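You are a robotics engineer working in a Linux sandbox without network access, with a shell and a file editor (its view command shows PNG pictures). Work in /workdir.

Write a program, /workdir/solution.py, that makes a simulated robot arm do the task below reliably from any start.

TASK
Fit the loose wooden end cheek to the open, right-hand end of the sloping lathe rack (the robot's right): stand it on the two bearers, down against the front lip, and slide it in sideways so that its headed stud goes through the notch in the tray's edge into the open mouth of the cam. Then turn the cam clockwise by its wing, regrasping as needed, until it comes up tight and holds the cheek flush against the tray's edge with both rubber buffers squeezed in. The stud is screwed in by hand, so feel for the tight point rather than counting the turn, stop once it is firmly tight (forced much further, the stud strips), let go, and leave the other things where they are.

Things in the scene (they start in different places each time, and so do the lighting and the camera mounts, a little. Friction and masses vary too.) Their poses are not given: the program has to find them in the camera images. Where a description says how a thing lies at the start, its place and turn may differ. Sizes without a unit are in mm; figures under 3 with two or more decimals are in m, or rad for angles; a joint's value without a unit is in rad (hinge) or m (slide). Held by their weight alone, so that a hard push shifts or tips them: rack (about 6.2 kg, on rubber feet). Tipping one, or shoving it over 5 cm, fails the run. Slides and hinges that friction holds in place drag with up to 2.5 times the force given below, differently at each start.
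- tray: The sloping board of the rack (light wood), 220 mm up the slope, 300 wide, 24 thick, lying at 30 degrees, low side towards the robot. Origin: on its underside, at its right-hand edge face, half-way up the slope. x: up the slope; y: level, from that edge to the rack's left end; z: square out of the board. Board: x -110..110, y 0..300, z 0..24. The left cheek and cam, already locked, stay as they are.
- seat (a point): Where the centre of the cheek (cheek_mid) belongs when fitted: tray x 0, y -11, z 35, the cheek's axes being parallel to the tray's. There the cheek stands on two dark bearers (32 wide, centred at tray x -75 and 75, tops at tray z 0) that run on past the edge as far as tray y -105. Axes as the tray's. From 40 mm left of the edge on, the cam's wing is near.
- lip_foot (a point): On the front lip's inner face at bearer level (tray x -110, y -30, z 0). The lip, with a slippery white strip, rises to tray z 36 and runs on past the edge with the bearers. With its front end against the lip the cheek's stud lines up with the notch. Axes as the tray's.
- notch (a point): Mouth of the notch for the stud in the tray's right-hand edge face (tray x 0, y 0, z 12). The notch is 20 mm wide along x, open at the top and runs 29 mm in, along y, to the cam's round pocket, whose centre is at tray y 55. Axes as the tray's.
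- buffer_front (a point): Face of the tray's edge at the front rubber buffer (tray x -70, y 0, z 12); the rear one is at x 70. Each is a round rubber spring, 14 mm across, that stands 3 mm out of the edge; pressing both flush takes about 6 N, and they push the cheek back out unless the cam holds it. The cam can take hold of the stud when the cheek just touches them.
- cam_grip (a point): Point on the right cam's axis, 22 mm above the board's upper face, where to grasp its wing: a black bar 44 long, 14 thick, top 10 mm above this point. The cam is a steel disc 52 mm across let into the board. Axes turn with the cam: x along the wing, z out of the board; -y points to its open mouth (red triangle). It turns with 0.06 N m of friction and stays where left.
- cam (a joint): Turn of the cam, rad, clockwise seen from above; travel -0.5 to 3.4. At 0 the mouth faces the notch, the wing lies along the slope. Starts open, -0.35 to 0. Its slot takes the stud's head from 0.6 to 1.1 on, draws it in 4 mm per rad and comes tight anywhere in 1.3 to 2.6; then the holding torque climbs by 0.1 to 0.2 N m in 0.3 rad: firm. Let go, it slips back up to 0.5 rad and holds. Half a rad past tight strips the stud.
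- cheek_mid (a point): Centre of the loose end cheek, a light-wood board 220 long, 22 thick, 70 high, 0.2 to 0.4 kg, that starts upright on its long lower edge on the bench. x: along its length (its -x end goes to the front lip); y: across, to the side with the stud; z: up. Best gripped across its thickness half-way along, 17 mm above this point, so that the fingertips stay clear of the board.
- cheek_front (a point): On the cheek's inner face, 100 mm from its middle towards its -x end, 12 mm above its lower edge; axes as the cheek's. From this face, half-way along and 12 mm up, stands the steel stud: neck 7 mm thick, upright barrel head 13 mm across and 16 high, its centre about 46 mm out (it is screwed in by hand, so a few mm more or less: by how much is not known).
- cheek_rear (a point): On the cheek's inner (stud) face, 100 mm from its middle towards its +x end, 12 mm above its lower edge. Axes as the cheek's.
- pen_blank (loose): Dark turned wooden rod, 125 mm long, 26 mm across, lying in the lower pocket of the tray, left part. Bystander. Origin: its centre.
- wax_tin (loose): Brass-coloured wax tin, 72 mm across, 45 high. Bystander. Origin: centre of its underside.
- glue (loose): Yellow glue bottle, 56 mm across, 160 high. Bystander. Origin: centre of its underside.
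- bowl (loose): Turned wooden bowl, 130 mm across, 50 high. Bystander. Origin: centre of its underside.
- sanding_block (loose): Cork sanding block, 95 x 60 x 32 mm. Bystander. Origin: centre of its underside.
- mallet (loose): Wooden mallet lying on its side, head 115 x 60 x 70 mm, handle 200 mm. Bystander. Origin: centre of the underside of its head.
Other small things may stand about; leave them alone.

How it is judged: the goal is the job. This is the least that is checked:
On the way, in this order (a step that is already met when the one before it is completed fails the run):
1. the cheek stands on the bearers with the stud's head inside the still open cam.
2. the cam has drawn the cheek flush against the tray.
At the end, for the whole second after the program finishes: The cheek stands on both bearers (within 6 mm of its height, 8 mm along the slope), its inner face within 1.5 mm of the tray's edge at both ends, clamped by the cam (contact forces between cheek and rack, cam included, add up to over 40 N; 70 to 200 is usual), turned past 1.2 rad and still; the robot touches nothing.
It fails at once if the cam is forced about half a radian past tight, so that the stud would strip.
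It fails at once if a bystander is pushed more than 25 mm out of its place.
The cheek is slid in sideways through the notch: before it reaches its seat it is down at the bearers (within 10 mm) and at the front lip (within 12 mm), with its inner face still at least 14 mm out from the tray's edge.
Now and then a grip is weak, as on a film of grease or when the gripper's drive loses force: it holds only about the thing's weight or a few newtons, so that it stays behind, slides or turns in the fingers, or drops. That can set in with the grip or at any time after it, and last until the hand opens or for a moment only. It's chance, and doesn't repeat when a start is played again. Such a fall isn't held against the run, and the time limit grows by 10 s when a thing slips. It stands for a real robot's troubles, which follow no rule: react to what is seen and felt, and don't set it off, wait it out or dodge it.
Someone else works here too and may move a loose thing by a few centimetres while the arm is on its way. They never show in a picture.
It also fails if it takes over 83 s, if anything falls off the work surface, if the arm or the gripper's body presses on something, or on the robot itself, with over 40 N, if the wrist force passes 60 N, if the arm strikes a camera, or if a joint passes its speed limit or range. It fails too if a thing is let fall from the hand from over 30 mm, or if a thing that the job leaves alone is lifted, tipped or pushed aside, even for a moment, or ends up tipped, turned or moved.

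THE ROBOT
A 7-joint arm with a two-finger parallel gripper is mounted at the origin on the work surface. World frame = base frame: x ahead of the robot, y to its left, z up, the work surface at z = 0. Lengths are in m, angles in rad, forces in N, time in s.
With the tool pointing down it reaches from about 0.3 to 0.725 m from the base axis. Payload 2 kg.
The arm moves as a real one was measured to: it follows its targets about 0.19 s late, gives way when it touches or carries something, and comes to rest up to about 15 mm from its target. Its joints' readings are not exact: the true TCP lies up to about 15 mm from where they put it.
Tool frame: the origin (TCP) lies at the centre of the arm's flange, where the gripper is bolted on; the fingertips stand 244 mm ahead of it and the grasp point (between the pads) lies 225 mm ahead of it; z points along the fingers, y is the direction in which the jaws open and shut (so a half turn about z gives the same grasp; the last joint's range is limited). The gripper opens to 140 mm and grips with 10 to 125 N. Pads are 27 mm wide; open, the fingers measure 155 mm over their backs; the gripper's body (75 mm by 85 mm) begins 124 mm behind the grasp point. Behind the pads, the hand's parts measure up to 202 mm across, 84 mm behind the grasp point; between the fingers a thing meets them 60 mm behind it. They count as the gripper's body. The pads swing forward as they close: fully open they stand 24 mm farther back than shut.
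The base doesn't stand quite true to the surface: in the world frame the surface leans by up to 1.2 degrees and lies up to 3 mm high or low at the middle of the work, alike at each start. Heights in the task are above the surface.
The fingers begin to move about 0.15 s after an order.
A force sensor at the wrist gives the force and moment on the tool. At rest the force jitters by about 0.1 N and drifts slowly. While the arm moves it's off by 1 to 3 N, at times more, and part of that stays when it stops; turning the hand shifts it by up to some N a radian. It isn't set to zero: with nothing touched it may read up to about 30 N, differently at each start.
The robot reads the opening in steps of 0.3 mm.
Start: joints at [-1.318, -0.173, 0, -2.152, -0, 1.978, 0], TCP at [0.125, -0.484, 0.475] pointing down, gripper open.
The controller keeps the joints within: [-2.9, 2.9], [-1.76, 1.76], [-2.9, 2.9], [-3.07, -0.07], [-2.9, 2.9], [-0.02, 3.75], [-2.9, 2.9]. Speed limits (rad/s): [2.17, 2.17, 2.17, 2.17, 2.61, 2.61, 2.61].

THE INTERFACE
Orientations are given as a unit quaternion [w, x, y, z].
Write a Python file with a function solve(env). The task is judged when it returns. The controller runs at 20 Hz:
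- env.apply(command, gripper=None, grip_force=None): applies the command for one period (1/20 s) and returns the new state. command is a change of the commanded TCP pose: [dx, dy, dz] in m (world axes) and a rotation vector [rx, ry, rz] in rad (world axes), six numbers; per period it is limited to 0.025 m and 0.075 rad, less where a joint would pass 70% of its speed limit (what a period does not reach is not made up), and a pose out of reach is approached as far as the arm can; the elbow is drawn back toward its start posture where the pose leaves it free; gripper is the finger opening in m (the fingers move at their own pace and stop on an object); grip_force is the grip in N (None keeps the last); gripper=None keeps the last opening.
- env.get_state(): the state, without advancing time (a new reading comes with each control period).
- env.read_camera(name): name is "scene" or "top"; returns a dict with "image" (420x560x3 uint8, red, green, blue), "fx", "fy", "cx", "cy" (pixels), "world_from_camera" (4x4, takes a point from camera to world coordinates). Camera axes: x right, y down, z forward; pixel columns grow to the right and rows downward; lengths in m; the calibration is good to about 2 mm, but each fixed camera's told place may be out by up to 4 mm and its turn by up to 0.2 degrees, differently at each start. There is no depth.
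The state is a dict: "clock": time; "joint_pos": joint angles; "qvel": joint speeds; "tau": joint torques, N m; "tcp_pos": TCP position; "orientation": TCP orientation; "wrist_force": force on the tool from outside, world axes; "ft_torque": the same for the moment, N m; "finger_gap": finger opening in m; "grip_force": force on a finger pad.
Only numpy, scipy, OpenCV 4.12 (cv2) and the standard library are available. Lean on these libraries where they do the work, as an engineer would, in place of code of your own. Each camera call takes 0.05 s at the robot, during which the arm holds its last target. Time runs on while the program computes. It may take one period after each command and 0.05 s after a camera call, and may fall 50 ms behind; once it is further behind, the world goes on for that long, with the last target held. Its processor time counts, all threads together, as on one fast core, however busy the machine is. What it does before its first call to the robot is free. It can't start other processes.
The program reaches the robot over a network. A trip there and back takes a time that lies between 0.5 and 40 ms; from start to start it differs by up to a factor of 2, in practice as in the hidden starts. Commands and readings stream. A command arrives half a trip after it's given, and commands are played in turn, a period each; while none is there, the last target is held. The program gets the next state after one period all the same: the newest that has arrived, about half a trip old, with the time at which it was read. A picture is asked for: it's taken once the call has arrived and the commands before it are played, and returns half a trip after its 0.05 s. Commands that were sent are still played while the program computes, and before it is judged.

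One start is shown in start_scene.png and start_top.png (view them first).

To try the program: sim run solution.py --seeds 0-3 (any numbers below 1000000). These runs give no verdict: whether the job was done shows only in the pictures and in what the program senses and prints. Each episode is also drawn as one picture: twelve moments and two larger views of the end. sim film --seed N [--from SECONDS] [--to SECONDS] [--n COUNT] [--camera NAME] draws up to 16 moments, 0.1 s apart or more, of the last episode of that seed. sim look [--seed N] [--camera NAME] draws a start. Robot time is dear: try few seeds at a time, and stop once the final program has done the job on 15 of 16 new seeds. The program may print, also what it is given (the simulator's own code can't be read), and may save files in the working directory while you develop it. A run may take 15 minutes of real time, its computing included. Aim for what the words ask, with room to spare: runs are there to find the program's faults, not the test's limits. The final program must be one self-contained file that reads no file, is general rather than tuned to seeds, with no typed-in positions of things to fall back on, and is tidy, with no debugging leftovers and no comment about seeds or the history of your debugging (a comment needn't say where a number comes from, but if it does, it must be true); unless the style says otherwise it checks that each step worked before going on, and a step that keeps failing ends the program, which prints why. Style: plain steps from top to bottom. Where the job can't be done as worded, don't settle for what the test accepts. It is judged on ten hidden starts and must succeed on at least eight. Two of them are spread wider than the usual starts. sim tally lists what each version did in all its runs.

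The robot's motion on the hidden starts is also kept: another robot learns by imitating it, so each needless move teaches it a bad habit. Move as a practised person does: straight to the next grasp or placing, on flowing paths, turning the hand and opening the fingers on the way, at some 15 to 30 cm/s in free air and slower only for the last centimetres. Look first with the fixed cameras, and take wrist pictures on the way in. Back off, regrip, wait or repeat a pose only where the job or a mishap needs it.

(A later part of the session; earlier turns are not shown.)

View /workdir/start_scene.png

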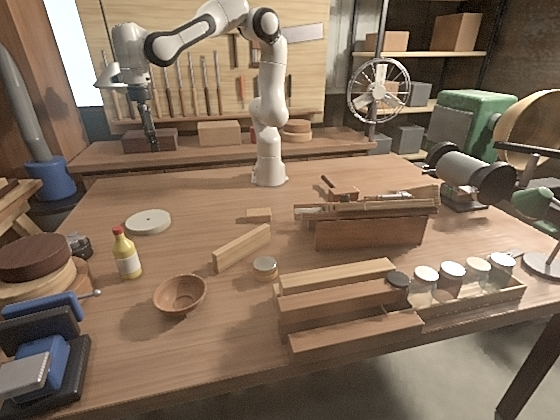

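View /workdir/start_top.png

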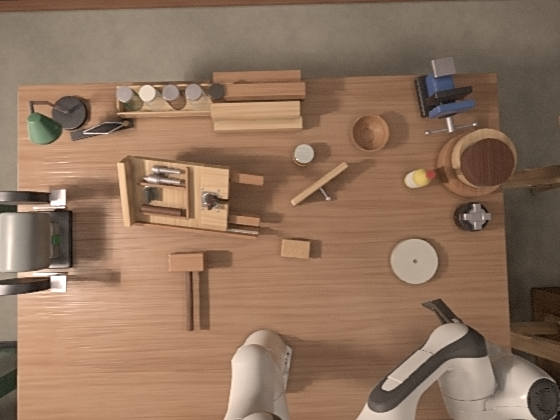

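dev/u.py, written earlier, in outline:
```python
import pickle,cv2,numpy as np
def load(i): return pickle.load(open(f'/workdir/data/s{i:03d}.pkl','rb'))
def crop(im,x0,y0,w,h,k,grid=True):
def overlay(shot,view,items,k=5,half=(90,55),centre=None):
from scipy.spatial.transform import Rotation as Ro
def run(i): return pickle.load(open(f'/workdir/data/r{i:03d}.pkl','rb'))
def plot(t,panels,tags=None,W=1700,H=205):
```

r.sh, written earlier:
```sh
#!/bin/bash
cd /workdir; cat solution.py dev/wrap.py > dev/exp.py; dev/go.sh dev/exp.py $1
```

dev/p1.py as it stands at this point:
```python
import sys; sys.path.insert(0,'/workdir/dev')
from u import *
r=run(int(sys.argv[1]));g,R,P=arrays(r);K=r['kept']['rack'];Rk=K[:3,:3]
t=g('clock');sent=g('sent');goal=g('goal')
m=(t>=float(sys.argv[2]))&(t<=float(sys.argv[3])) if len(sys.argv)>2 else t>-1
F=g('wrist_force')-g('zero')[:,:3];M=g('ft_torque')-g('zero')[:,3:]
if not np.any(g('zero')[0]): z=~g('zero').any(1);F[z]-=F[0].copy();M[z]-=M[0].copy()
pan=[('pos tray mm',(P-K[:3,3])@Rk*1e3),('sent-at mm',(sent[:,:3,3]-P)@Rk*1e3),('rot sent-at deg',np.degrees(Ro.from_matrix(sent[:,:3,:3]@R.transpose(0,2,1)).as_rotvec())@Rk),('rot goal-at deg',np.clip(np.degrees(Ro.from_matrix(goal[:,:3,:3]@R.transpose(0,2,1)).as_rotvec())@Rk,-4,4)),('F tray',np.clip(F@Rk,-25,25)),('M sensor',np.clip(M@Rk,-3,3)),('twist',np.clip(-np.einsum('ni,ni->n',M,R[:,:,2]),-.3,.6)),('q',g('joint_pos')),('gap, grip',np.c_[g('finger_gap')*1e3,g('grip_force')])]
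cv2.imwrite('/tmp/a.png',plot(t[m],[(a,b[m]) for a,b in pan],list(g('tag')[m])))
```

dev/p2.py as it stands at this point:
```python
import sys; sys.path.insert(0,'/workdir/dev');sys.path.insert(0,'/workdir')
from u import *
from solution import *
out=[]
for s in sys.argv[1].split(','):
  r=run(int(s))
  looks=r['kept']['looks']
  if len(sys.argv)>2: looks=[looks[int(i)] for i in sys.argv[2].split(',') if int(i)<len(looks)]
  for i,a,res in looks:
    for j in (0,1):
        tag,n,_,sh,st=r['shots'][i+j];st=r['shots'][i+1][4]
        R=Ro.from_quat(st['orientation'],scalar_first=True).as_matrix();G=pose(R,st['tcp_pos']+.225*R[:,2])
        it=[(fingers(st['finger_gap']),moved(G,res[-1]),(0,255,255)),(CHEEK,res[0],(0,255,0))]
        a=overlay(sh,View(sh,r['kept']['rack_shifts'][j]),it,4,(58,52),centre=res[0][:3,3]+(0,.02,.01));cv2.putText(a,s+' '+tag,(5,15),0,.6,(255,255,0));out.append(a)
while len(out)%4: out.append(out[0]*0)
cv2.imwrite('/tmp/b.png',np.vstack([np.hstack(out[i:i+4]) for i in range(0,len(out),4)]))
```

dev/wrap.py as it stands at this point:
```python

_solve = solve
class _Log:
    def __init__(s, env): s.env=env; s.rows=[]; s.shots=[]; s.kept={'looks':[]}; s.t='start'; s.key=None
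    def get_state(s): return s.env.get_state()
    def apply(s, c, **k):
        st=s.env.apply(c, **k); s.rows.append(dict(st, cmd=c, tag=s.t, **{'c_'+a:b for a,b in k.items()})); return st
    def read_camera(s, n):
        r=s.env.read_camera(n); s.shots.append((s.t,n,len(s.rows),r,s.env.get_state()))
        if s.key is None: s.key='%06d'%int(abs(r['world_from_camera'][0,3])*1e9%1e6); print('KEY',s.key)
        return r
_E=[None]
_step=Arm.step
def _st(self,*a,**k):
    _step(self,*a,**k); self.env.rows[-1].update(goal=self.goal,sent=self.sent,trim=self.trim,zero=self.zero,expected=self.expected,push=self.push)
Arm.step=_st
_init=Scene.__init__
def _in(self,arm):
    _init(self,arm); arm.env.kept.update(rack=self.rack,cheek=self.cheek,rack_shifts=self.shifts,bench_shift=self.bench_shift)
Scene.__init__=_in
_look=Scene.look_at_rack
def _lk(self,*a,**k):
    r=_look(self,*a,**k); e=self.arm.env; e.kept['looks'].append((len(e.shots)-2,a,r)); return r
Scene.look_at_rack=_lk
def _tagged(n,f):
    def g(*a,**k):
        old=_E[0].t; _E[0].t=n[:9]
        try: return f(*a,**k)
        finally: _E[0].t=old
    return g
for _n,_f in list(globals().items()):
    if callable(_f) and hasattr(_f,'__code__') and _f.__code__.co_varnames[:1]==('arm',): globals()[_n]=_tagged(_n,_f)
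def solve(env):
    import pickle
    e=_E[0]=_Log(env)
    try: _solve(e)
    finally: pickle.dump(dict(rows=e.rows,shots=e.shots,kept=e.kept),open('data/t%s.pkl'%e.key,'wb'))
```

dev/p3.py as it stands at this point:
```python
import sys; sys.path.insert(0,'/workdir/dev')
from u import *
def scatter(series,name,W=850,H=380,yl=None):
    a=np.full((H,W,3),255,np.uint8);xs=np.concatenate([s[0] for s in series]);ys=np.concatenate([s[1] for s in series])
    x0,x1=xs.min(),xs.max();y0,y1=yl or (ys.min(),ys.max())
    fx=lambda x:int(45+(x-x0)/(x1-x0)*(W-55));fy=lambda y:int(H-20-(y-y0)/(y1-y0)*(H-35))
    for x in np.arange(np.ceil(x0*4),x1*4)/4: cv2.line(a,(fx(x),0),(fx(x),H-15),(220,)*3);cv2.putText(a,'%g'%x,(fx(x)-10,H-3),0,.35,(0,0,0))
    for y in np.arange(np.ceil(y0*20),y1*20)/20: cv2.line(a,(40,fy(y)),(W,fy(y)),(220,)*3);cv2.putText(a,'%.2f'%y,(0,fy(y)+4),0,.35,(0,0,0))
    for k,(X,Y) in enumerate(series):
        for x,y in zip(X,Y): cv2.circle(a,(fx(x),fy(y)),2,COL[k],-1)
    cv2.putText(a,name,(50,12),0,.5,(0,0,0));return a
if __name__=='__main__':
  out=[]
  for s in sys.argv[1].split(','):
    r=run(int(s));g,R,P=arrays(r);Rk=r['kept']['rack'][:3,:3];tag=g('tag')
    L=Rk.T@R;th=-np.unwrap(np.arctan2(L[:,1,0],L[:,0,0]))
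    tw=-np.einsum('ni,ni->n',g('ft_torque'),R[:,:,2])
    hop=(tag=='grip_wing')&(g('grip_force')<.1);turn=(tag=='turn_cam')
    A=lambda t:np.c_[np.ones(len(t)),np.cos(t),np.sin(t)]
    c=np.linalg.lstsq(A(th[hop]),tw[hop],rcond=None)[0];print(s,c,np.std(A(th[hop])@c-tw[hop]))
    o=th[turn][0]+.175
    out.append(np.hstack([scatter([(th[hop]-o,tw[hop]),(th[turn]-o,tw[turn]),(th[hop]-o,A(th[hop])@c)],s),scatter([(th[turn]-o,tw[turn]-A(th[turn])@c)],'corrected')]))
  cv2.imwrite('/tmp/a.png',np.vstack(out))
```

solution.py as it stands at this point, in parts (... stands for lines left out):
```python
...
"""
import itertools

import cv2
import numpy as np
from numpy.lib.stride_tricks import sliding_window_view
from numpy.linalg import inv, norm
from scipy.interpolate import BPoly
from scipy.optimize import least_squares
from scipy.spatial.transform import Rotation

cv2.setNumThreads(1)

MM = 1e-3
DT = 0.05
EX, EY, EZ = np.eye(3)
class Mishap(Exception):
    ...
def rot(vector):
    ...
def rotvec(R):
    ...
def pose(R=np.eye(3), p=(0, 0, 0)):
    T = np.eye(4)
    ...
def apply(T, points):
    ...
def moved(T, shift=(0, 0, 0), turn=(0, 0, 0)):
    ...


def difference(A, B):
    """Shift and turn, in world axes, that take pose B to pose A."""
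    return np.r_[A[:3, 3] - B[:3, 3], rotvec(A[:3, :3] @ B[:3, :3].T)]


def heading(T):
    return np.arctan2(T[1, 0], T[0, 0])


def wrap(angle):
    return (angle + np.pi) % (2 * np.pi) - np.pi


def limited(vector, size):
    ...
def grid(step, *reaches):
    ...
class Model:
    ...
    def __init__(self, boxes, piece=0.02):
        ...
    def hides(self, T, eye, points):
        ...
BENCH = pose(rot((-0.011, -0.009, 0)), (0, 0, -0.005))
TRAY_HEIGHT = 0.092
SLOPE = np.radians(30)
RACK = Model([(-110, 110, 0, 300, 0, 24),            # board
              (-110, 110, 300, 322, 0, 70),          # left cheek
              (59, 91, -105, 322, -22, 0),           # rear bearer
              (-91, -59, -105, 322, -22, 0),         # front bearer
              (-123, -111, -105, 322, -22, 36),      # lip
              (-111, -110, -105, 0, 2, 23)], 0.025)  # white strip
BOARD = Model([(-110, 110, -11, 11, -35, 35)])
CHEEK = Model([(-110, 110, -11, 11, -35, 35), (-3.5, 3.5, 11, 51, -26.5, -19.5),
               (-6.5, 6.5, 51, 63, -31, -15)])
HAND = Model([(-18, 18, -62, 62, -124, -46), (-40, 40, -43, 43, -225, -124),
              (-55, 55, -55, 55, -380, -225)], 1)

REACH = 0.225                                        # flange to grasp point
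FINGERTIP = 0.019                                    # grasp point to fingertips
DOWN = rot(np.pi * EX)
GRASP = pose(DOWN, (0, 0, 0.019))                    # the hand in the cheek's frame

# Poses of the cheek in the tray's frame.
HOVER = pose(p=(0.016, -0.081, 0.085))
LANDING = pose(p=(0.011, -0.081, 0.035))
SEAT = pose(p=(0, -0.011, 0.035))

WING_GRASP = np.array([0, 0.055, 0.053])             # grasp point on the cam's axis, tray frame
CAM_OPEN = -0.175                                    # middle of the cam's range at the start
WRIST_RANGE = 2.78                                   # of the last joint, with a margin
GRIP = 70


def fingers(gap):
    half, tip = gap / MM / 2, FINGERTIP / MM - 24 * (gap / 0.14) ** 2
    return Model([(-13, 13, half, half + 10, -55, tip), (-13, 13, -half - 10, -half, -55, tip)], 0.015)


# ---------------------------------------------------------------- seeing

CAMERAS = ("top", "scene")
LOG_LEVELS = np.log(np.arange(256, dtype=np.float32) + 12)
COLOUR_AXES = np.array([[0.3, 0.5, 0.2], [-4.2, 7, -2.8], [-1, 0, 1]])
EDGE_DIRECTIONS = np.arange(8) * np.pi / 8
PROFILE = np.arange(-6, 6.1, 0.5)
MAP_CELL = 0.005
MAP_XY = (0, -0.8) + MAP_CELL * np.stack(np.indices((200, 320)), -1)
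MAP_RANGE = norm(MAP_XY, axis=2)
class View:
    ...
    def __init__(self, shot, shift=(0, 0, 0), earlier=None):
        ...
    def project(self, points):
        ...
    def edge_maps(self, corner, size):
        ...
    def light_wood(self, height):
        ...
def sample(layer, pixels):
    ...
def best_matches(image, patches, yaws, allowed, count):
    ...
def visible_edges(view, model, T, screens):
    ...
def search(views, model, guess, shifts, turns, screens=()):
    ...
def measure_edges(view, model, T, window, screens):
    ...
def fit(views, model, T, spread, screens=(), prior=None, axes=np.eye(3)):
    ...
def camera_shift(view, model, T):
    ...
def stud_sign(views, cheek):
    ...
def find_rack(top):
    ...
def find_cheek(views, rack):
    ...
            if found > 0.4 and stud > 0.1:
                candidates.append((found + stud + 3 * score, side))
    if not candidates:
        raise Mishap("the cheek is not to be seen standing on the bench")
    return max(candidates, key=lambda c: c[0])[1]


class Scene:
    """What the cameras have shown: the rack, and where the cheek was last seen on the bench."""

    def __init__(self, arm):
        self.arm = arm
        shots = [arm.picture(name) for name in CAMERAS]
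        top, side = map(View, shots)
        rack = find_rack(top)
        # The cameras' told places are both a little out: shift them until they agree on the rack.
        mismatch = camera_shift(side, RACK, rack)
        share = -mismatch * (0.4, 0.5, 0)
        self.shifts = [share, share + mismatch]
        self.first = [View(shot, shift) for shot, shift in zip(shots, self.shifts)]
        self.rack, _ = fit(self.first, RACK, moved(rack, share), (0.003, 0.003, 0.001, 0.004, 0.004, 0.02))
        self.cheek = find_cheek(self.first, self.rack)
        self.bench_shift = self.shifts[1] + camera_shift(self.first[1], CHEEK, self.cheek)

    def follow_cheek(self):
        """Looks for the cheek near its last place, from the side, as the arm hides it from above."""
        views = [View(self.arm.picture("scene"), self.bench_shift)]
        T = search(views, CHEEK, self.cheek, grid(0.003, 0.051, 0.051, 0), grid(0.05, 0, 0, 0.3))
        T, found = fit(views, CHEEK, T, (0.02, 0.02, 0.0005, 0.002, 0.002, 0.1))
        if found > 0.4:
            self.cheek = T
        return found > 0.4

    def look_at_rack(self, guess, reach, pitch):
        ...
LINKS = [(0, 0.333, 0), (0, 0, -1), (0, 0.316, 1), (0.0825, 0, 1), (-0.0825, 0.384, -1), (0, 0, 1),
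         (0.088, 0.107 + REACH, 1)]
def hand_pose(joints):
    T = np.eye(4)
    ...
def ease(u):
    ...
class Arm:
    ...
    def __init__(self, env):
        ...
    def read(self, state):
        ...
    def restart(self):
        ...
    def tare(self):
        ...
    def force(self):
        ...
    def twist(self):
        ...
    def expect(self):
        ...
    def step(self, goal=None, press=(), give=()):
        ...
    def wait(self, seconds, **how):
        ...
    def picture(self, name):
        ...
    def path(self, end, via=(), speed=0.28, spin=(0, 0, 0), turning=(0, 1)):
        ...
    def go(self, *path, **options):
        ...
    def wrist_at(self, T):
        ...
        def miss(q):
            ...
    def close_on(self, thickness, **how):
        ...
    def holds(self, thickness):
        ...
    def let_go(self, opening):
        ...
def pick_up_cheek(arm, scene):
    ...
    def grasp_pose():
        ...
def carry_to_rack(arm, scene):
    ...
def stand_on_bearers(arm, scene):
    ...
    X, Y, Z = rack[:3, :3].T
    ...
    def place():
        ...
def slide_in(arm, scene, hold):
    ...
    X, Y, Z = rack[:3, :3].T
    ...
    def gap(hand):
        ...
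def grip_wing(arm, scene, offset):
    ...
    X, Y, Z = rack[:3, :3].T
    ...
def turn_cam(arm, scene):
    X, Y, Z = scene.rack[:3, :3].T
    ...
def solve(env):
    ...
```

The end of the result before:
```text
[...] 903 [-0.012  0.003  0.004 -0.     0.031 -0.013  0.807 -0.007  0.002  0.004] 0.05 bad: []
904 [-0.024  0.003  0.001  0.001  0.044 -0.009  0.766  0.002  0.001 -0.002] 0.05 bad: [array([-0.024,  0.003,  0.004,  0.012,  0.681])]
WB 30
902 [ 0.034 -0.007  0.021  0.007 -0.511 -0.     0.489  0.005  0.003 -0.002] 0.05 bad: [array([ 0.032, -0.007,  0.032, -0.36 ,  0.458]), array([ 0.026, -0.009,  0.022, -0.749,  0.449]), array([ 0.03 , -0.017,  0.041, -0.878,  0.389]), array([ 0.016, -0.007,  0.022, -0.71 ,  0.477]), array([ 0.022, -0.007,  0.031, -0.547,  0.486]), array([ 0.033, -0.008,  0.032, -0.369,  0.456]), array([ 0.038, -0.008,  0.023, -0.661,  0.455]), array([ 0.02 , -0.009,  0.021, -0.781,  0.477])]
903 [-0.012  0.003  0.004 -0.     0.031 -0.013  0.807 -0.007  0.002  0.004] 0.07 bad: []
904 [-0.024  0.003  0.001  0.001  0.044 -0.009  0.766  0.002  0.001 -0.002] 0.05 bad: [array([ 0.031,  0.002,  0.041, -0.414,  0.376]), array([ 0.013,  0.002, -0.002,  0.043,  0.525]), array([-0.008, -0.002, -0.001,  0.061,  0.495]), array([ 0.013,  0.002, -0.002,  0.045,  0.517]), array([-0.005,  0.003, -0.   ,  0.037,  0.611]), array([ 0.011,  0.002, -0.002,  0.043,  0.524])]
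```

```bash
cd /workdir; cat > dev/p4.py <<'E'
import sys; sys.path.insert(0,'/workdir/dev');sys.path.insert(0,'/workdir')
from u import *
from solution import *
out=[]
for s in sys.argv[1].split(','):
  r=run(int(s))
  for tag,n,i,sh,st in [x for x in r['shots'][2:] if x[0][:4] in('pick','reac')][-2:]:
        R=Ro.from_quat(st['orientation'],scalar_first=True).as_matrix();G=pose(R,st['tcp_pos']+.225*R[:,2])
        it=[(fingers(st['finger_gap']),G,(0,255,255)),(CHEEK,r['kept']['cheek'],(0,255,0))]
        a=overlay(sh,View(sh,r['kept']['bench_shift']),it,4,(58,62),centre=r['kept']['cheek'][:3,3]+(0,0,.08));cv2.putText(a,s+' '+tag,(5,15),0,.6,(255,255,0));out.append(a)
while len(out)%4: out.append(out[0]*0)
cv2.imwrite('/tmp/b.png',np.vstack([np.hstack(out[i:i+4]) for i in range(0,len(out),4)]))
E
python3 dev/p4.py 2,3,4; sim film --seed 4 --from 7.4 --to 11 --n 9 --camera scene
```

View /tmp/b.png

```text
picture: /workdir/pics/part_0_4.png
```

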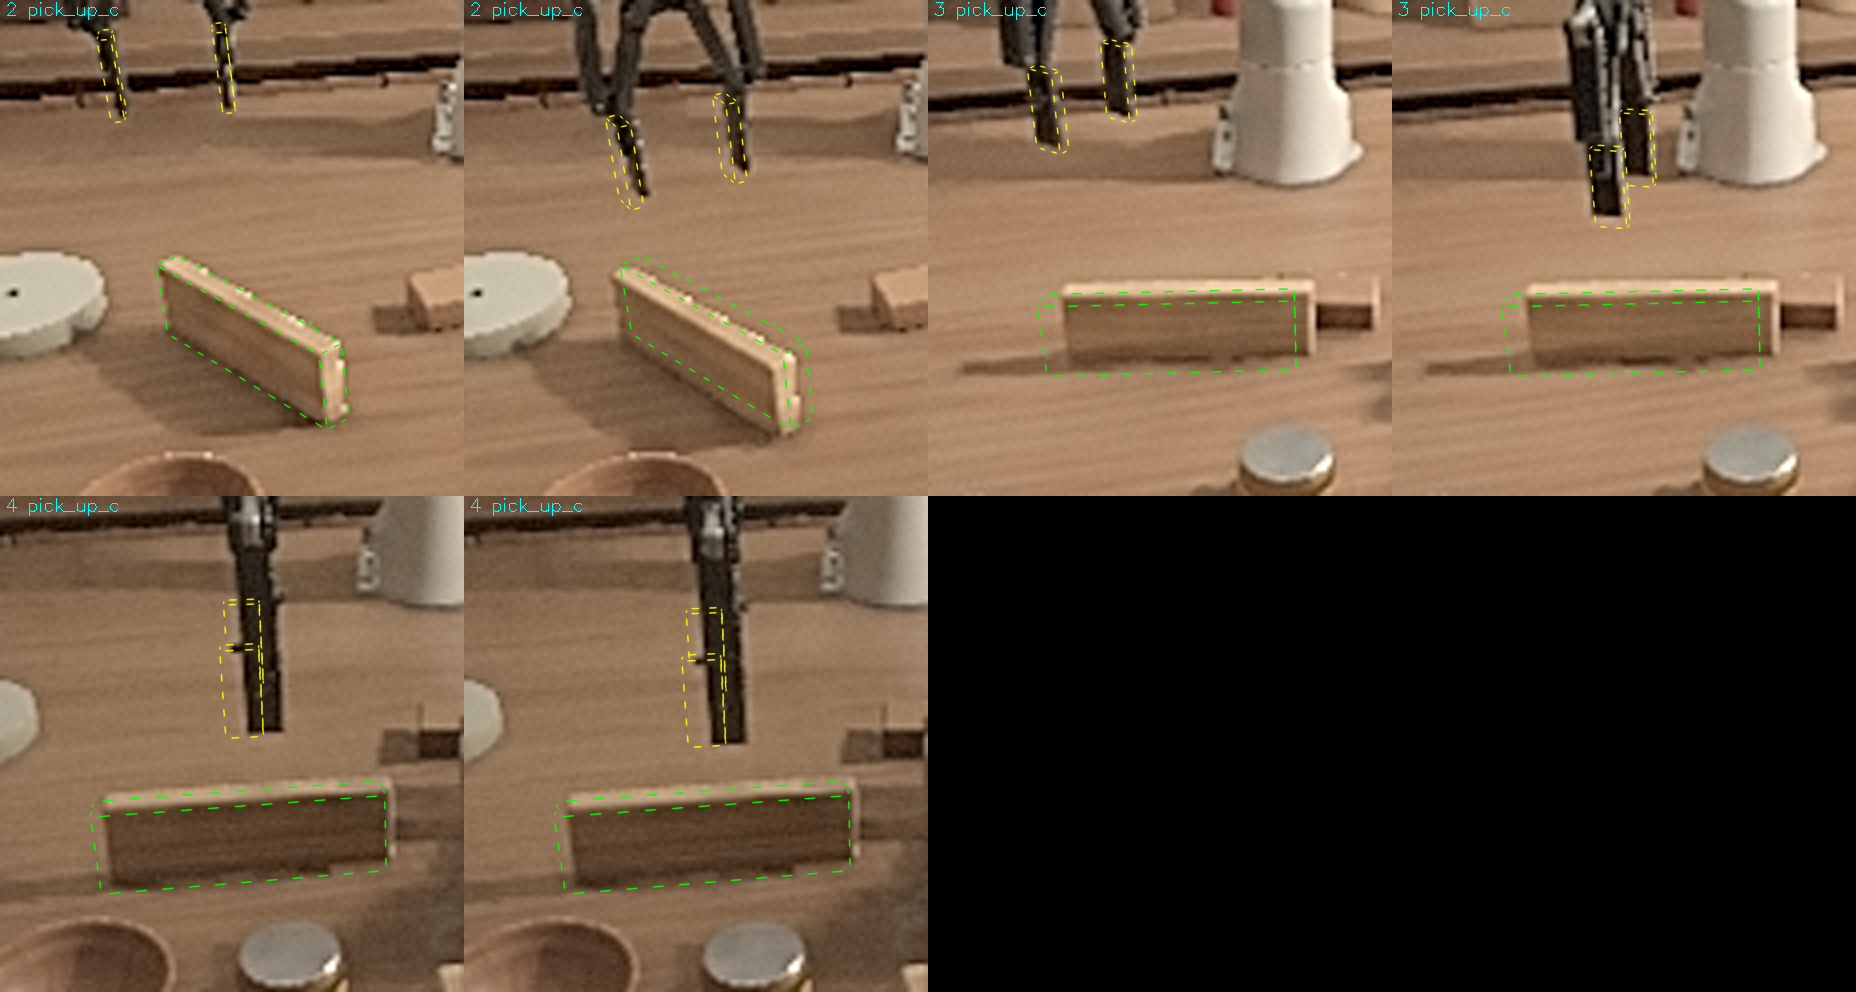

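```bash
cd /workdir; python3 - <<'E'
t=open('solution.py').read()
t=t.replace("from scipy.interpolate import BPoly\n","")
t=t.replace('''HOVER = pose(p=(0.016, -0.081, 0.085))
LANDING = pose(p=(0.011, -0.081, 0.035))''','''HOVER = pose(p=(0.018, -0.085, 0.088))
LANDING = pose(p=(0.011, -0.085, 0.035))''')
t=t.replace('''WRIST_RANGE = 2.78                                   # of the last joint, with a margin
GRIP = 70
''','''WRIST_RANGE = 2.78                                   # of the last joint, with a margin
WRIST_AT_RACK = 0.6                                  # about where that joint is with the cheek on the bearers
CHEEK_THICKNESS, WING_THICKNESS = 0.022, 0.014
GRIP = 70
TRIES = 5
''')
t=t.replace('''def heading(T):
    return np.arctan2(T[1, 0], T[0, 0])
''','''def heading(T):
    return np.arctan2(T[1, 0], T[0, 0])
''')
a=t.index("class Scene:")
t=t[:a]+'''def find_fingers(views, arm, screens):
    """Where the hand is seen, less where its joints put it."""
    hand, pads = arm.pictured, fingers(arm.gap)
    screens = [*screens, (HAND, hand)]
    shifts = grid(0.002, 0.018, 0.018, 0.018)
    shifts = shifts[np.argsort(norm(shifts, axis=1))]      # of equally good shifts, the least wins
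    T = search(views, pads, hand, shifts[norm(shifts, axis=1) < 0.02], [(0, 0, 0)], screens)
    T, found = fit(views, pads, T, (0.007,) * 3 + (0.005,) * 3, screens, prior=hand)
    return (T[:3, 3] - hand[:3, 3]) * (found > 0.4)


class Scene:
    """What the cameras have shown: the rack, the cheek, and how far the hand is from its read place."""

    def __init__(self, arm):
        self.arm = arm
        shots = [arm.picture(name) for name in CAMERAS]
        top, side = map(View, shots)
        rack = find_rack(top)
        # The cameras' told places are both a little out: shift them until they agree on the rack.
        mismatch = camera_shift(side, RACK, rack)
        share = -mismatch * (0.4, 0.5, 0)
        self.shifts = [share, share + mismatch]
        self.first = [View(shot, shift) for shot, shift in zip(shots, self.shifts)]
        self.rack, _ = fit(self.first, RACK, moved(rack, share), (0.003, 0.003, 0.001, 0.004, 0.004, 0.02))
        self.axes = self.rack[:3, :3].T
        self.cheek = find_cheek(self.first, self.rack)
        self.hand_error = np.zeros(3)

    def look_over_bench(self):
        views = [View(self.arm.picture(name), shift) for name, shift in zip(CAMERAS, self.shifts)]
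        self.cheek = find_cheek(views, self.rack)

    def look_from_side(self, at_fingers=False):
        """Follows the cheek on the bench, where the arm hides it from above. Says whether it was found."""
        shot = self.arm.picture("scene")
        views = [View(shot, self.shifts[1])]
        screens = [(HAND, self.arm.pictured), (fingers(self.arm.gap), self.arm.pictured)]
        guess = BENCH @ pose(rot(heading(self.cheek) * EZ), (*(inv(BENCH) @ self.cheek)[:2, 3], 0.035))
        T = search(views, CHEEK, guess, grid(0.003, 0.051, 0.051, 0), grid(0.05, 0, 0, 0.3), screens)
        T, found = fit(views, CHEEK, T, (0.02, 0.02, 0.0005, 0.002, 0.002, 0.1), screens)
        if found > 0.5:
            self.cheek = T
        if at_fingers:
            views = [View(shot, self.shifts[1], self.first[1])]
            self.hand_error = find_fingers(views, self.arm, [(CHEEK, self.cheek)])
        print('side', round(found, 2), T[:3, 3].round(4), self.hand_error.round(4))  # DEV
        return found > 0.5

    def look_at_rack(self, guess, reach, pitches=(0,)):
        """Finds the fingers, and the cheek near a guess at the rack. Says whether it was found.

        The cheek may be off by reach along the tray's axes, and turned about its y to near any of the pitches.
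        """
        arm = self.arm
        top = arm.picture("top")
        before = arm.pictured
        side = arm.picture("scene")
        drift = difference(arm.pictured, before)[:3] * (arm.grip > 1)
        views = [View(top, self.shifts[0] + drift, self.first[0]), View(side, self.shifts[1], self.first[1])]
        screens = [(RACK, self.rack), (HAND, arm.pictured), (fingers(arm.gap), arm.pictured)]
        shifts, turns = grid(0.003, *reach) @ self.axes, grid(0.02, 0, 0.04, 0) @ self.axes
        cheek, best = None, 0.55
        for pitch in pitches:
            T = search(views, CHEEK, moved(guess, turn=pitch * self.axes[1]), shifts, turns, screens)
            T, found = fit(views, CHEEK, T, (0.005, 0.005, 0.005, 0.012, 0.03, 0.02), screens, axes=self.axes.T)
            print('look', pitch, round(found, 2), difference(inv(self.rack) @ T, inv(self.rack) @ guess).round(4))  # DEV
            if found > best:
                cheek, best = T, found
            if best > 0.73:
                break
        if cheek is not None:
            self.cheek = cheek
            self.hand_error = find_fingers(views, arm, [(RACK, self.rack), (CHEEK, cheek)])
            print('hand', (self.axes @ self.hand_error).round(4))  # DEV
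        return cheek is not None

    def off_seat(self, cheek):
        """How far a pose of the cheek is from the seat, along the tray's axes."""
        return (inv(self.rack) @ cheek)[:3, 3] - SEAT[:3, 3]


# ---------------------------------------------------------------- moving

# The arm's links (modified Denavit-Hartenberg a, d and twist in quarter turns).
LINKS = [(0, 0.333, 0), (0, 0, -1), (0, 0.316, 1), (0.0825, 0, 1), (-0.0825, 0.384, -1), (0, 0, 1),
         (0.088, 0.107 + REACH, 1)]


def hand_pose(joints):
    T = np.eye(4)
    for (a, d, twist), angle in zip(LINKS, joints):
        T = T @ pose(rot(twist * np.pi / 2 * EX), a * EX) @ pose(rot(angle * EZ), d * EZ)
    return T


def ease(u):
    """From 0 to 1 as u is, speeding up over the first 30 % and slowing down over the last."""
    t = np.linspace(0, 1, 101)
    run = np.cumsum(np.sin(np.pi / 2 * np.clip(np.minimum(t, 1 - t) / 0.3, 0, 1)))
    return np.interp(u, t, run / run[-1])


class Arm:
    """Leads the soft, lagging arm to a goal pose, or presses with set forces along chosen axes."""

    def __init__(self, env):
        self.env = env
        self.loads = []
        self.read(env.get_state())
        self.home = self.pictured = self.at
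        self.sent = self.at                # the commanded pose
        self.opening = self.gap
        self.relax()
        self.tare()

    def read(self, state):
        R = Rotation.from_quat(state["orientation"], scalar_first=True).as_matrix()
        self.at = pose(R, state["tcp_pos"] + REACH * R[:, 2])
        self.joints, self.gap, self.grip = state["joint_pos"], state["finger_gap"], state["grip_force"]
        self.loads = self.loads[-3:] + [np.r_[state["wrist_force"], state["ft_torque"]]]

    def halt(self, goal):
        """Drops what is left of the motion and stays at this goal."""
        self.goal = self.expected = goal
        self.goals = [goal] * 3

    def relax(self):
        """Stays where the hand is and stops pressing."""
        self.halt(self.at)
        self.trim = np.zeros(6)            # makes up for sag and joint friction
        self.push = np.zeros(3)            # force the arm is sprung to exert

    def tare(self):
        self.zero = np.mean(self.loads, 0)

    @property
    def force(self):
        return (np.mean(self.loads[-2:], 0) - self.zero)[:3]

    @property
    def twist(self):
        """The moment that resists turning the hand clockwise about its axis, not zeroed."""
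        return -self.loads[-1][3:] @ self.at[:3, 2]

    def expect(self):
        """Advances by one period the pose at which a free arm would lag behind the goal."""
        lag = difference(self.goals[0], self.expected)
        self.expected = moved(self.expected, 0.28 * lag[:3], 0.28 * lag[3:])
        self.goals = self.goals[1:] + [self.goal]
        return lag

    def step(self, goal=None, press=()):
        """One period: presses along each (axis, newtons) and keeps to the goal in all other ways."""
        self.goal = self.goal if goal is None else goal
        lag = self.expect()
        error = difference(self.expected, self.at)
        for axis, newtons in press:
            error[:3] -= axis * (axis @ error[:3])
            self.push = self.push + axis * np.clip(0.12 * (newtons + self.force @ axis), -0.8, 0.8)
        calm = 1 / (1 + (norm(lag[:3]) / 0.015) ** 2 + (norm(lag[3:]) / 0.08) ** 2)
        self.trim = self.trim + 0.12 * calm * error
        self.trim = np.r_[limited(self.trim[:3], 0.04), limited(self.trim[3:], 0.1)]

        # The target leads by as much as the arm bends under the push.
        along = self.at[:3, 2]
        axial = along * (along @ self.push)
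        bend = np.r_[(self.push - axial) / 320 + axial / 900, np.cross(along, self.push) / 250]
        lead = self.trim + 0.25 * error + bend
        change = difference(moved(self.goal, lead[:3], lead[3:]), self.sent)
        turn = limited(change[3:], 0.074)
        swing = REACH * (rot(turn) - np.eye(3)) @ self.sent[:3, 2]
        shift = limited(change[:3] - swing, 0.024)
        self.sent = moved(self.sent, shift + swing, turn)
        self.read(self.env.apply(np.r_[shift, turn], gripper=self.opening, grip_force=GRIP))

    def wait(self, seconds, press=()):
        for _ in range(round(seconds / DT)):
            self.step(press=press)

    def picture(self, name):
        """Takes a picture and notes the hand's pose in it. The arm moves on for about two periods meanwhile."""
        shot = self.env.read_camera(name)
        state = self.env.get_state()
        self.read(state)
        self.pictured = hand_pose(self.joints - DT * state["qvel"])
        self.expect()
        self.expect()
        return shot

    def path(self, end, rise=np.zeros(3), fall=np.zeros(3), wrist=None, speed=0.28, landing=0.16):
        """Goals that rise, cross over while turning, and fall onto the end pose, in one blended move.

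        The hand turns the way round that brings the last joint nearest to wrist.
        """
        start = self.goal
        across = end[:3, 3] - fall - rise - start[:3, 3]
        R = start[:3, :3].T @ end[:3, :3]
        wanted = 0 if wrist is None else wrist - self.joints[6]
        spin = EZ * (wanted + wrap(np.arctan2(R[1, 0] - R[0, 1], R[0, 0] + R[1, 1]) - wanted))
        tilt = difference(end, start @ pose(rot(spin)))[3:]
        t_rise, t_across, t_fall = (0.25 * leg.any() + 1.15 * norm(leg) / pace + 1e-6
                                    for leg, pace in ((rise, speed), (across, speed), (fall, landing)))
        t_across = max(t_across, 1.28 * np.hypot(spin[2], norm(tilt)) / 1.4)
        begin_across = 0.7 * t_rise
        begin_fall = begin_across + max(t_across - 0.4 * t_fall, 0)
        for t in np.arange(DT, max(begin_fall + t_fall, begin_across + t_across) + DT, DT):
            s = ease((t - begin_across) / t_across)
            shift = ease(t / t_rise) * rise + s * across + ease((t - begin_fall) / t_fall) * fall
            yield moved(start @ pose(rot(s * spin)), shift, s * tilt)

    def go(self, end, **how):
        for goal in self.path(end, **how):
            self.step(goal)

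    def wrist_at(self, T):
        """The last joint's angle at a nearby pose, once the elbow has settled."""
        def miss(q):
            return difference(hand_pose(np.insert(q, 2, 0)), T)
        return least_squares(miss, np.delete(self.joints, 2), method="lm", xtol=1e-3).x[-1]

    def close_on(self, thickness, press=()):
        """Closes the fingers gently; says whether they hold a thing of this thickness firmly."""
        while self.opening > thickness - 0.004:
            self.opening -= 0.006 if self.opening > thickness + 0.02 else 0.003
            self.step(press=press)
        self.opening = 0
        self.wait(0.3, press)
        return self.holds(thickness)

    def holds(self, thickness):
        return abs(self.gap + 0.002 - thickness) < 0.003 and self.grip > 0.85 * GRIP

    def let_go(self, opening, press=()):
        """Opens the fingers, slowly at first so that nothing springs away."""
        self.opening = self.gap + 0.001
        for _ in range(6):
            self.opening += 0.0012
            self.step(press=press)
        self.opening = opening
        self.wait(0.15, press)
        self.relax()
        self.wait(0.1)


class TorqueGauge:
    """Tells how the cam's torque climbs.

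    The sensor's zero swings like a sine of the hand's angle. That swing is fitted to readings
    taken with the hand turning free, and with the cam still loose, and is taken off.
    """

    def __init__(self, arm, rack):
        self.arm, self.rack = arm, rack
        self.free, self.turning = np.zeros((0, 2)), np.zeros((0, 3))
        self.cam = CAM_OPEN

    def hand_angle(self):
        return -heading(inv(self.rack) @ self.arm.at)

    def follow_cam(self):
        """The cam's angle, from that of the hand on its wing, whichever way round it is gripped."""
        self.cam += wrap(2 * (self.hand_angle() - self.cam)) / 2
        return self.cam

    def note_free(self):
        self.free = np.vstack([self.free, (self.hand_angle(), self.arm.twist)])

    def note_turning(self):
        self.turning = np.vstack([self.turning, (self.hand_angle(), self.arm.twist, self.cam)])

    def climb(self):
        """By how much the torque has risen over the last 0.3 rad."""
        angle, twist, cam = self.turning.T
        back = self.cam - cam
        if not (back > 0.45).any():
            return 0
        swing = np.c_[np.cos(angle), np.sin(angle)]
        free = np.c_[np.cos(self.free[:, 0]), np.sin(self.free[:, 0]), self.free[:, 1]]
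        loose = np.c_[swing, twist][back > 0.4]
        rows = np.vstack([free - free.mean(0), 0.3 * (loose - loose.mean(0)), 0.03 * np.eye(2, 3)])
        torque = twist - swing @ np.linalg.lstsq(rows[:, :2], rows[:, 2], rcond=None)[0]
        return np.median(torque[-3:]) - np.median(torque[np.argsort(np.abs(back - 0.32))[:5]])


# ---------------------------------------------------------------- the steps

def grip_cheek_on_bench(arm, scene):
    """Reaches for the cheek, watching it and the fingers on the way in, and grips it."""
    def aim(near):
        # Should the last joint's range end short of the grasp, the closing pads square the cheek up.
        grasp = moved(scene.cheek @ GRASP, -scene.hand_error)
        wrist = near + wrap(np.arctan2(grasp[1, 3], grasp[0, 3]) - heading(grasp) - near)
        reachable = np.clip(wrist, -WRIST_RANGE, WRIST_RANGE)
        return moved(grasp, turn=(wrist - reachable) * EZ), reachable

    planned, wrist = aim(0)
    aside, height = difference(arm.goal, planned)[:2], arm.goal[2, 3] - planned[2, 3]
    fall = 0.11 if norm(aside) > 0.02 else np.clip(height, 0, 0.11)
    looks = [distance for distance in (0.14, 0.075) if distance < np.hypot(norm(aside), height)]
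    wanted, correction = np.zeros(6), np.zeros(6)
    arm.opening = 0.075
    for goal in arm.path(planned, rise=max(fall - height, 0) * EZ, fall=-fall * EZ, wrist=wrist):
        distance = norm(difference(goal, planned)[:3])
        if looks and distance < looks[0]:
            scene.look_from_side(at_fingers=True)
            wanted = difference(aim(wrist)[0], planned)
            looks.pop(0)
        while True:                        # the fingers stay above the cheek until they are lined up
            left = wanted - correction
            correction += np.r_[limited(0.4 * left[:3], 0.006), limited(0.4 * left[3:], 0.04)]
            arm.step(moved(goal, correction[:3], correction[3:]))
            if distance > 0.055 or (norm(left[:3]) < 0.008 and norm(left[3:]) < 0.06):
                break
    arm.wait(0.1)
    arm.tare()
    if not arm.close_on(CHEEK_THICKNESS):
        raise Mishap("the grip on the cheek is not firm")


def carry_to_rack(arm, scene):
    """Lifts the cheek clear of its neighbours, and turns and tilts it on the way to the bearers."""
    start, hover = arm.goal, scene.rack @ HOVER @ GRASP
    for goal in arm.path(hover, rise=0.15 * EZ, fall=-0.015 * scene.axes[2], wrist=WRIST_AT_RACK):
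        arm.step(goal)
        if arm.gap < 0.012:
            raise Mishap("the cheek slipped out of the fingers")
        if not arm.holds(CHEEK_THICKNESS) and norm(difference(goal, start)[:2]) < 0.01:
            arm.halt(moved(start, difference(arm.at, start)[2] * EZ))
            for back in itertools.chain(arm.path(start, speed=0.15), [start] * 4):
                arm.step(back)
                if arm.force[2] > 6:
                    break
            arm.relax()
            raise Mishap("the grip went weak, so the cheek was set down again")


def stand_on_bearers(arm, scene):
    """Lowers the cheek onto the bearers, a little above the lip. Returns the hand's pose in the cheek's frame."""
    Z, hover = scene.axes[2], arm.goal
    for _ in range(3):
        arm.wait(0.25)
        # In a weak grip the cheek may have slid or turned, mostly towards level.
        seen = scene.look_at_rack(moved(arm.at @ inv(GRASP), -0.006 * Z), (0.036, 0.015, 0.024),
                                  (0.02, 0.12, -0.08, 0.22, -0.18, 0.32, -0.28, 0.42, 0.52, 0.62))
        if arm.gap < 0.012:
            raise Mishap("the cheek slipped out of the fingers")
        hold = inv(scene.cheek) @ arm.pictured if seen else GRASP
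        arm.tare()
        low = scene.rack @ moved(LANDING, 0.007 * EZ) @ hold
        creep = (moved(low, -depth * Z) for depth in np.arange(0.001, 0.022, 0.001))
        for goal in itertools.chain(arm.path(low, fall=-0.035 * Z, landing=0.09), creep):
            arm.step(goal)
            height = scene.off_seat(arm.at @ inv(hold))[2]
            if arm.force @ Z > (3.5 if height < 0.01 else 7):
                break
        arm.halt(moved(arm.goal, Z * (Z @ difference(arm.at, arm.goal)[:3])))
        print('down', scene.off_seat(arm.at @ inv(hold)).round(4))  # DEV
        if height < -0.007 or not arm.holds(CHEEK_THICKNESS):
            raise Mishap("the cheek slid in the fingers as it was set on the bearers")
        if height < 0.008:
            return hold
        print("The cheek met something above the bearers; lifting it to look again.")
        hover = moved(hover, 0.01 * Z)
        arm.go(hover, rise=0.03 * Z, speed=0.15)
    raise Mishap("the cheek does not come down onto the bearers")


def grip_cheek_on_bearers(arm, scene):
    """Grips the cheek afresh where it stands. Returns the hand's pose in the cheek's frame."""
    Y, Z = scene.axes[1:]
    cheek = moved(scene.rack @ SEAT, scene.off_seat(scene.cheek) * (1, 1, 0) @ scene.axes)
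    grasp = moved(cheek @ GRASP, -scene.hand_error)
    away = difference(arm.goal, grasp)
    astride = abs(away[:3] @ Y) < 0.012 and abs(away[3:] @ Z) < 0.2
    lift = 0 if astride else 0.055
    arm.opening = 0.05
    arm.go(grasp, rise=max(lift - away[:3] @ Z, 0) * Z, fall=-lift * Z, wrist=WRIST_AT_RACK, speed=0.15, landing=0.1)
    arm.wait(0.2)
    arm.tare()
    if not arm.close_on(CHEEK_THICKNESS):
        raise Mishap("the grip on the cheek is not firm")
    return inv(cheek) @ arm.at


def slide_in(arm, scene, hold):
    """Moves the cheek down to the lip and along it until it squeezes the buffers, then lets go."""
    X, Y, Z = scene.axes
    guided = [(-Z, 3), (-X, 4)]
    standing = scene.off_seat(arm.at @ inv(hold))[2]

    def step(goal=None, press=()):
        arm.step(goal, press)
        off = scene.off_seat(arm.at @ inv(hold))
        if off[0] < -0.012 or off[2] < standing - 0.007 or not arm.holds(CHEEK_THICKNESS):
            raise Mishap("the cheek slid in the fingers on the bearers")
        return off

    for _ in range(50):
        off = step(press=[(-Z, 3), (-X, 8)])
        if arm.force @ X > 5 and off[0] < 0.006:
            break
    else:
        raise Mishap("the cheek did not reach the lip")
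    print('lip', off.round(4))  # DEV

    short = -scene.off_seat(arm.goal @ inv(hold))[1] - 0.003
    for goal in arm.path(moved(arm.goal, max(short, 0) * Y), speed=0.08):
        step(goal, guided)
        if arm.force @ Y < -9:
            break
    for _ in range(40):
        off = step(press=guided + [(Y, 13)])
        if arm.force @ Y < -10:
            break
    print('in', off.round(4))  # DEV

    slack = [(-Z, 1), (-X, 0), (Y, 0)]
    for _ in range(20):
        arm.step(press=slack)
        if arm.force @ Y > -4.5:
            break
    if off[1] < -0.006:
        raise Mishap("the cheek stopped short of the tray's edge")
    arm.let_go(0.05, slack)
    if not scene.look_at_rack(scene.rack @ SEAT, (0.012, 0.018, 0.009)):
        raise Mishap("the cheek is not to be seen at its seat")
    if (np.abs(scene.off_seat(scene.cheek) + 0.003 * EY) > (0.007, 0.004, 0.006)).any():
        raise Mishap("the cheek did not stay against the buffers")


def grip_wing(arm, scene, gauge, grasp, wrist, lift):
    """Hops to the cam's wing, turning the hand on the way, and grips it."""
    Z = scene.axes[2]
    height = difference(arm.goal, grasp)[:3] @ Z
    arm.opening = 0.05
    for goal in arm.path(grasp, rise=(lift - height) * Z, fall=-lift * Z, wrist=wrist, speed=0.18, landing=0.09):
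        arm.step(goal)
        if difference(arm.at, grasp)[:3] @ Z > lift - 0.01:
            gauge.note_free()
    arm.wait(0.15)
    arm.tare()
    close_on_wing(arm, scene)


def close_on_wing(arm, scene):
    yielding = [(axis, 0) for axis in scene.axes]
    for _ in range(3):
        if arm.close_on(WING_THICKNESS, yielding):
            return
        arm.let_go(0.035, yielding)
    raise Mishap("the fingers do not get a firm grip on the cam's wing")


def tighten_cam(arm, scene):
    """Turns the cam clockwise until it has come tight and its torque has climbed to firm."""
    Z = scene.axes[2]
    yielding = [(axis, 0) for axis in scene.axes]
    gauge = TorqueGauge(arm, scene.rack)

    # Wind the wrist back half a turn first if its range allows, so that one grip does the whole turn.
    grasp = moved(scene.rack @ pose(rot(-CAM_OPEN * EZ) @ DOWN, WING_GRASP), -scene.hand_error)
    wrist = arm.wrist_at(grasp)
    if wrist > 0.05:
        wound = max(wrist - np.pi, -WRIST_RANGE + 0.05)
        grasp, wrist = moved(grasp, turn=(wrist - wound) * Z), wound
    grip_wing(arm, scene, gauge, grasp, wrist, lift=0.05)

    gripped_at = knee = gauge.follow_cam()
    climb = speed = 0
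    for _ in range(400):
        wanted = 0.9 if gauge.cam < 0.85 else 0.5 if climb < 0.04 else 0.3
        speed += np.clip(wanted - speed, -0.2, 0.15)
        arm.step(moved(arm.goal, turn=-speed * DT * Z), yielding)
        cam = gauge.follow_cam()
        slipping = arm.gap > WING_THICKNESS + 0.001 or arm.grip < 25
        if cam > gripped_at + 0.04 and not slipping:
            gauge.note_turning()
            climb = gauge.climb()
        if climb < 0.05:
            knee = cam
        if climb > 0.2 or (climb > 0.1 and cam > knee + 0.16) or cam > 3.05:
            break
        wound_up = arm.joints[6] > WRIST_RANGE - 0.15 * (climb < 0.03)
        if slipping or wound_up:
            arm.halt(moved(arm.goal, turn=Z * (Z @ difference(arm.at, arm.goal)[3:])))
            arm.let_go(0.045, yielding)
            if wound_up:
                grip_wing(arm, scene, gauge, moved(arm.goal, turn=np.pi * Z), arm.joints[6] - np.pi, lift=0.032)
            else:
                print("The grip on the wing went weak; gripping it again.")
                close_on_wing(arm, scene)
            gripped_at, speed = gauge.follow_cam(), 0

    arm.halt(moved(arm.goal, turn=Z * (Z @ difference(arm.at, arm.goal)[3:] - 0.03)))
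    tight = climb > 0.1 and cam > 1.3
    if not tight:                          # open the cam again, so that the cheek can be pushed in afresh
        back = min(cam - CAM_OPEN, arm.joints[6] + WRIST_RANGE)
        for goal in arm.path(moved(arm.goal, turn=back * Z), wrist=arm.joints[6] - back):
            arm.step(goal, yielding)
        arm.wait(0.3, yielding)
    arm.let_go(0.05, yielding)
    if not tight:
        raise Mishap("the cam did not take hold of the stud")
    print(f"The cam came tight near {knee - 0.1:.2f} rad and was left at {cam:.2f} rad, "
          f"the torque up by {climb:.2f} N m.")


def look_for_cheek(arm, scene):
    """After a mishap: lets go and finds the cheek. Says whether it stands on the bearers or on the bench."""
    if arm.opening < 0.03:
        arm.halt(arm.at)
        arm.let_go(0.05, [(axis, 0) for axis in scene.axes] * (arm.gap > 0.012))
    x, y, _ = scene.off_seat(arm.at)
    if abs(x) < 0.1 and y > -0.13:
        guess = moved(scene.rack @ SEAT, np.clip(y, -0.07, -0.02) * scene.axes[1])
        if scene.look_at_rack(guess, (0.012, 0.03, 0.003)):
            return True
    elif scene.look_from_side():
        return False
    arm.go(arm.home, rise=max(0.25 - arm.goal[2, 3], 0) * EZ, wrist=0)
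    arm.wait(0.2)
    scene.hand_error = np.zeros(3)
    scene.look_over_bench()
    return False


def fit_cheek(arm):
    scene = Scene(arm)
    on_bearers = False
    for attempt in range(1, TRIES + 1):
        try:
            if on_bearers:
                hold = grip_cheek_on_bearers(arm, scene)
            else:
                grip_cheek_on_bench(arm, scene)
                carry_to_rack(arm, scene)
                hold = stand_on_bearers(arm, scene)
            slide_in(arm, scene, hold)
            tighten_cam(arm, scene)
            break
        except Mishap as why:
            print(f"Try {attempt}: {why}.")
            on_bearers = look_for_cheek(arm, scene)
    else:
        raise Mishap(f"the cheek is not fitted after {TRIES} tries")

    arm.go(moved(arm.goal, 0.07 * scene.axes[2]), speed=0.2)
    arm.wait(0.2)
    if not scene.look_at_rack(scene.rack @ SEAT, (0.012, 0.018, 0.009)):
        raise Mishap("the cam is tight, but the cheek is not to be seen at its seat")
    gap = -scene.off_seat(scene.cheek)[1]
    if gap > 0.003:
        raise Mishap(f"the cam is tight, but the cheek seems to stand {gap / MM:.1f} mm off the tray's edge")
    print(f"The cheek is fitted; the cameras put it {gap / MM:.1f} mm from flush.")


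def solve(env):
    try:
        fit_cheek(Arm(env))
    except Mishap as why:
        print(f"Stopped: {why}.")
'''
open('solution.py','w').write(t)
t=open('dev/wrap.py').read()
t=t.replace(",bench_shift=self.bench_shift",",bench_shift=self.shifts[1]").replace("(len(e.shots)-2,a,r)","(len(e.shots)-2,a,(self.cheek,r,self.hand_error))")
open('dev/wrap.py','w').write(t)
E
sed -i "s/hop=(tag=='grip_wing')/hop=(tag=='grip_wing')/; s/tag=='turn_cam'/tag=='tighten_c'/" dev/p3.py; sed -i "s/in('pick','reac')/in('pick','grip')/" dev/p4.py; dev/r.sh 4-6
```

```text
seed 4: ran (29.54 s, 0.32 s of it while the program computed)
  peaks (forces smoothed over 0.04 s; joint_speed as a share of its limit): {'wrist_N': 15.51, 'joint_speed': 0.58}
  printed:
    side 0.78 [ 0.567  -0.2571  0.0378] [-0.0004  0.0114 -0.0031]
    side 0.81 [ 0.5666 -0.2568  0.0379] [ 0.0007  0.0072 -0.002 ]
    look 0.02 0.84 [-0.0117  0.0027  0.0017 -0.0007  0.0513 -0.0021]
    hand [-0.0102  0.0036 -0.0011]
    down [ 0.0119 -0.0742  0.0008]
    lip [-0.0013 -0.0708  0.0014]
    in [-0.0019  0.006   0.0013]
    look 0 0.69 [ 0.0004 -0.0026 -0.009   0.0006 -0.0395  0.0128]
    hand [-0.0065 -0.0021 -0.0001]
    Try 1: the cheek did not stay against the buffers.
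    look 0 0.67 [-0.0024  0.0187 -0.0037  0.0019  0.0093  0.0024]
    hand [-0.005  -0.0001  0.0022]
    lip [-0.0031 -0.0013 -0.0001]
    in [-0.0031  0.0023 -0.    ]
    look 0 0.64 [-0.0034 -0.0018 -0.0032  0.0002 -0.0406  0.0039]
    hand [ 0.0016 -0.0036  0.0013]
    The cam came tight near 1.55 rad and was left at 1.81 rad, the torque up by 0.13 N m.
    look 0 0.68 [ 0.0017  0.0007  0.0007 -0.0007 -0.0049  0.0007]
    hand [-0.0021 -0.0026 -0.0031]
    The cheek is fitted; the cameras put it -0.7 mm from flush.
seed 5: ran (23.62 s, 0.26 s of it while the program computed)
  peaks (forces smoothed over 0.04 s; joint_speed as a share of its limit): {'wrist_N': 19.96, 'joint_speed': 0.47}
  printed:
    side 0.74 [ 0.5027 -0.3604  0.0384] [-0.0012  0.0067 -0.0021]
    side 0.75 [ 0.5027 -0.3605  0.0385] [-0.0012  0.0089 -0.0031]
    look 0.02 0.81 [-0.0119  0.0013  0.0046  0.0013  0.0015  0.002 ]
    hand [-0.0037  0.0016  0.0083]
    down [ 0.012  -0.0752  0.0037]
    lip [-0.0005 -0.0736  0.0048]
    in [-0.0011  0.0042  0.0041]
    look 0 0.84 [-0.0019 -0.0024 -0.0013 -0.0035 -0.0308  0.0071]
    hand [-0.0033  0.0004  0.0079]
    The cam came tight near 1.29 rad and was left at 1.57 rad, the torque up by 0.18 N m.
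    look 0 0.8 [-0.0012  0.0008  0.0005 -0.0046 -0.0135  0.0045]
    hand [-0.0056 -0.0024 -0.0045]
    The cheek is fitted; the cameras put it -0.8 mm from flush.
seed 6: ran (26.57 s, 0.47 s of it while the program computed)
  peaks (forces smoothed over 0.04 s; joint_speed as a share of its limit): {'wrist_N': 14.9, 'joint_speed': 0.56}
  printed:
    side 0.75 [ 0.5597 -0.1905  0.0371] [-0.0001  0.005  -0.0005]
    side 0.74 [ 0.5598 -0.1906  0.0371] [0.0002 0.0032 0.0004]
    look 0.02 0.71 [-0.013   0.0005  0.0073 -0.0008  0.0436 -0.0106]
    look 0.12 0.71 [-0.0121  0.0004  0.0076 -0.0008  0.0464 -0.0088]
    look -0.08 0.64 [-0.0139  0.0002  0.0075  0.0005 -0.0465 -0.0151]
    look 0.22 0.61 [-0.0033 -0.0004  0.0185  0.0007  0.1977  0.0052]
    look -0.18 0.58 [-7.500e-03 -2.100e-03  2.250e-02 -1.000e-04 -1.127e-01 -1.880e-02]
    look 0.32 0.51 [ 0.0018 -0.0009  0.0235 -0.0008  0.3167  0.0058]
    look -0.28 0.37 [-0.0266  0.0025 -0.0091 -0.0011 -0.3233 -0.0043]
    look 0.42 0.48 [-0.005   0.0018  0.0057 -0.0007  0.3855  0.0137]
    look 0.52 0.47 [-3.00e-04  1.00e-03  1.02e-02 -2.80e-03  4.76e-01  1.52e-02]
    look 0.62 0.37 [-2.000e-04  5.900e-03  8.600e-03  1.400e-03  5.667e-01 -1.250e-02]
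    hand [-0.0081  0.0007 -0.0024]
    down [ 0.0107 -0.0729  0.003 ]
    lip [-0.0008 -0.0714  0.0052]
    in [-0.0005  0.0059  0.0027]
    look 0 0.64 [-0.0007 -0.0018  0.0031  0.0002  0.0059 -0.0019]
    hand [-0.0083 -0.0027 -0.0036]
    The cam came tight near 1.73 rad and was left at 2.02 rad, the torque up by 0.11 N m.
    look 0 0.69 [-0.001   0.0012 -0.0002 -0.0027 -0.0025 -0.0001]
    hand [ 0.0033 -0.0067 -0.003 ]
    The cheek is fitted; the cameras put it -1.2 mm from flush.
seed 4 drawn, picture: /workdir/pics/film_31_4.png
seed 5 drawn, picture: /workdir/pics/film_31_5.png
seed 6 drawn, picture: /workdir/pics/film_31_6.png
3 run
```

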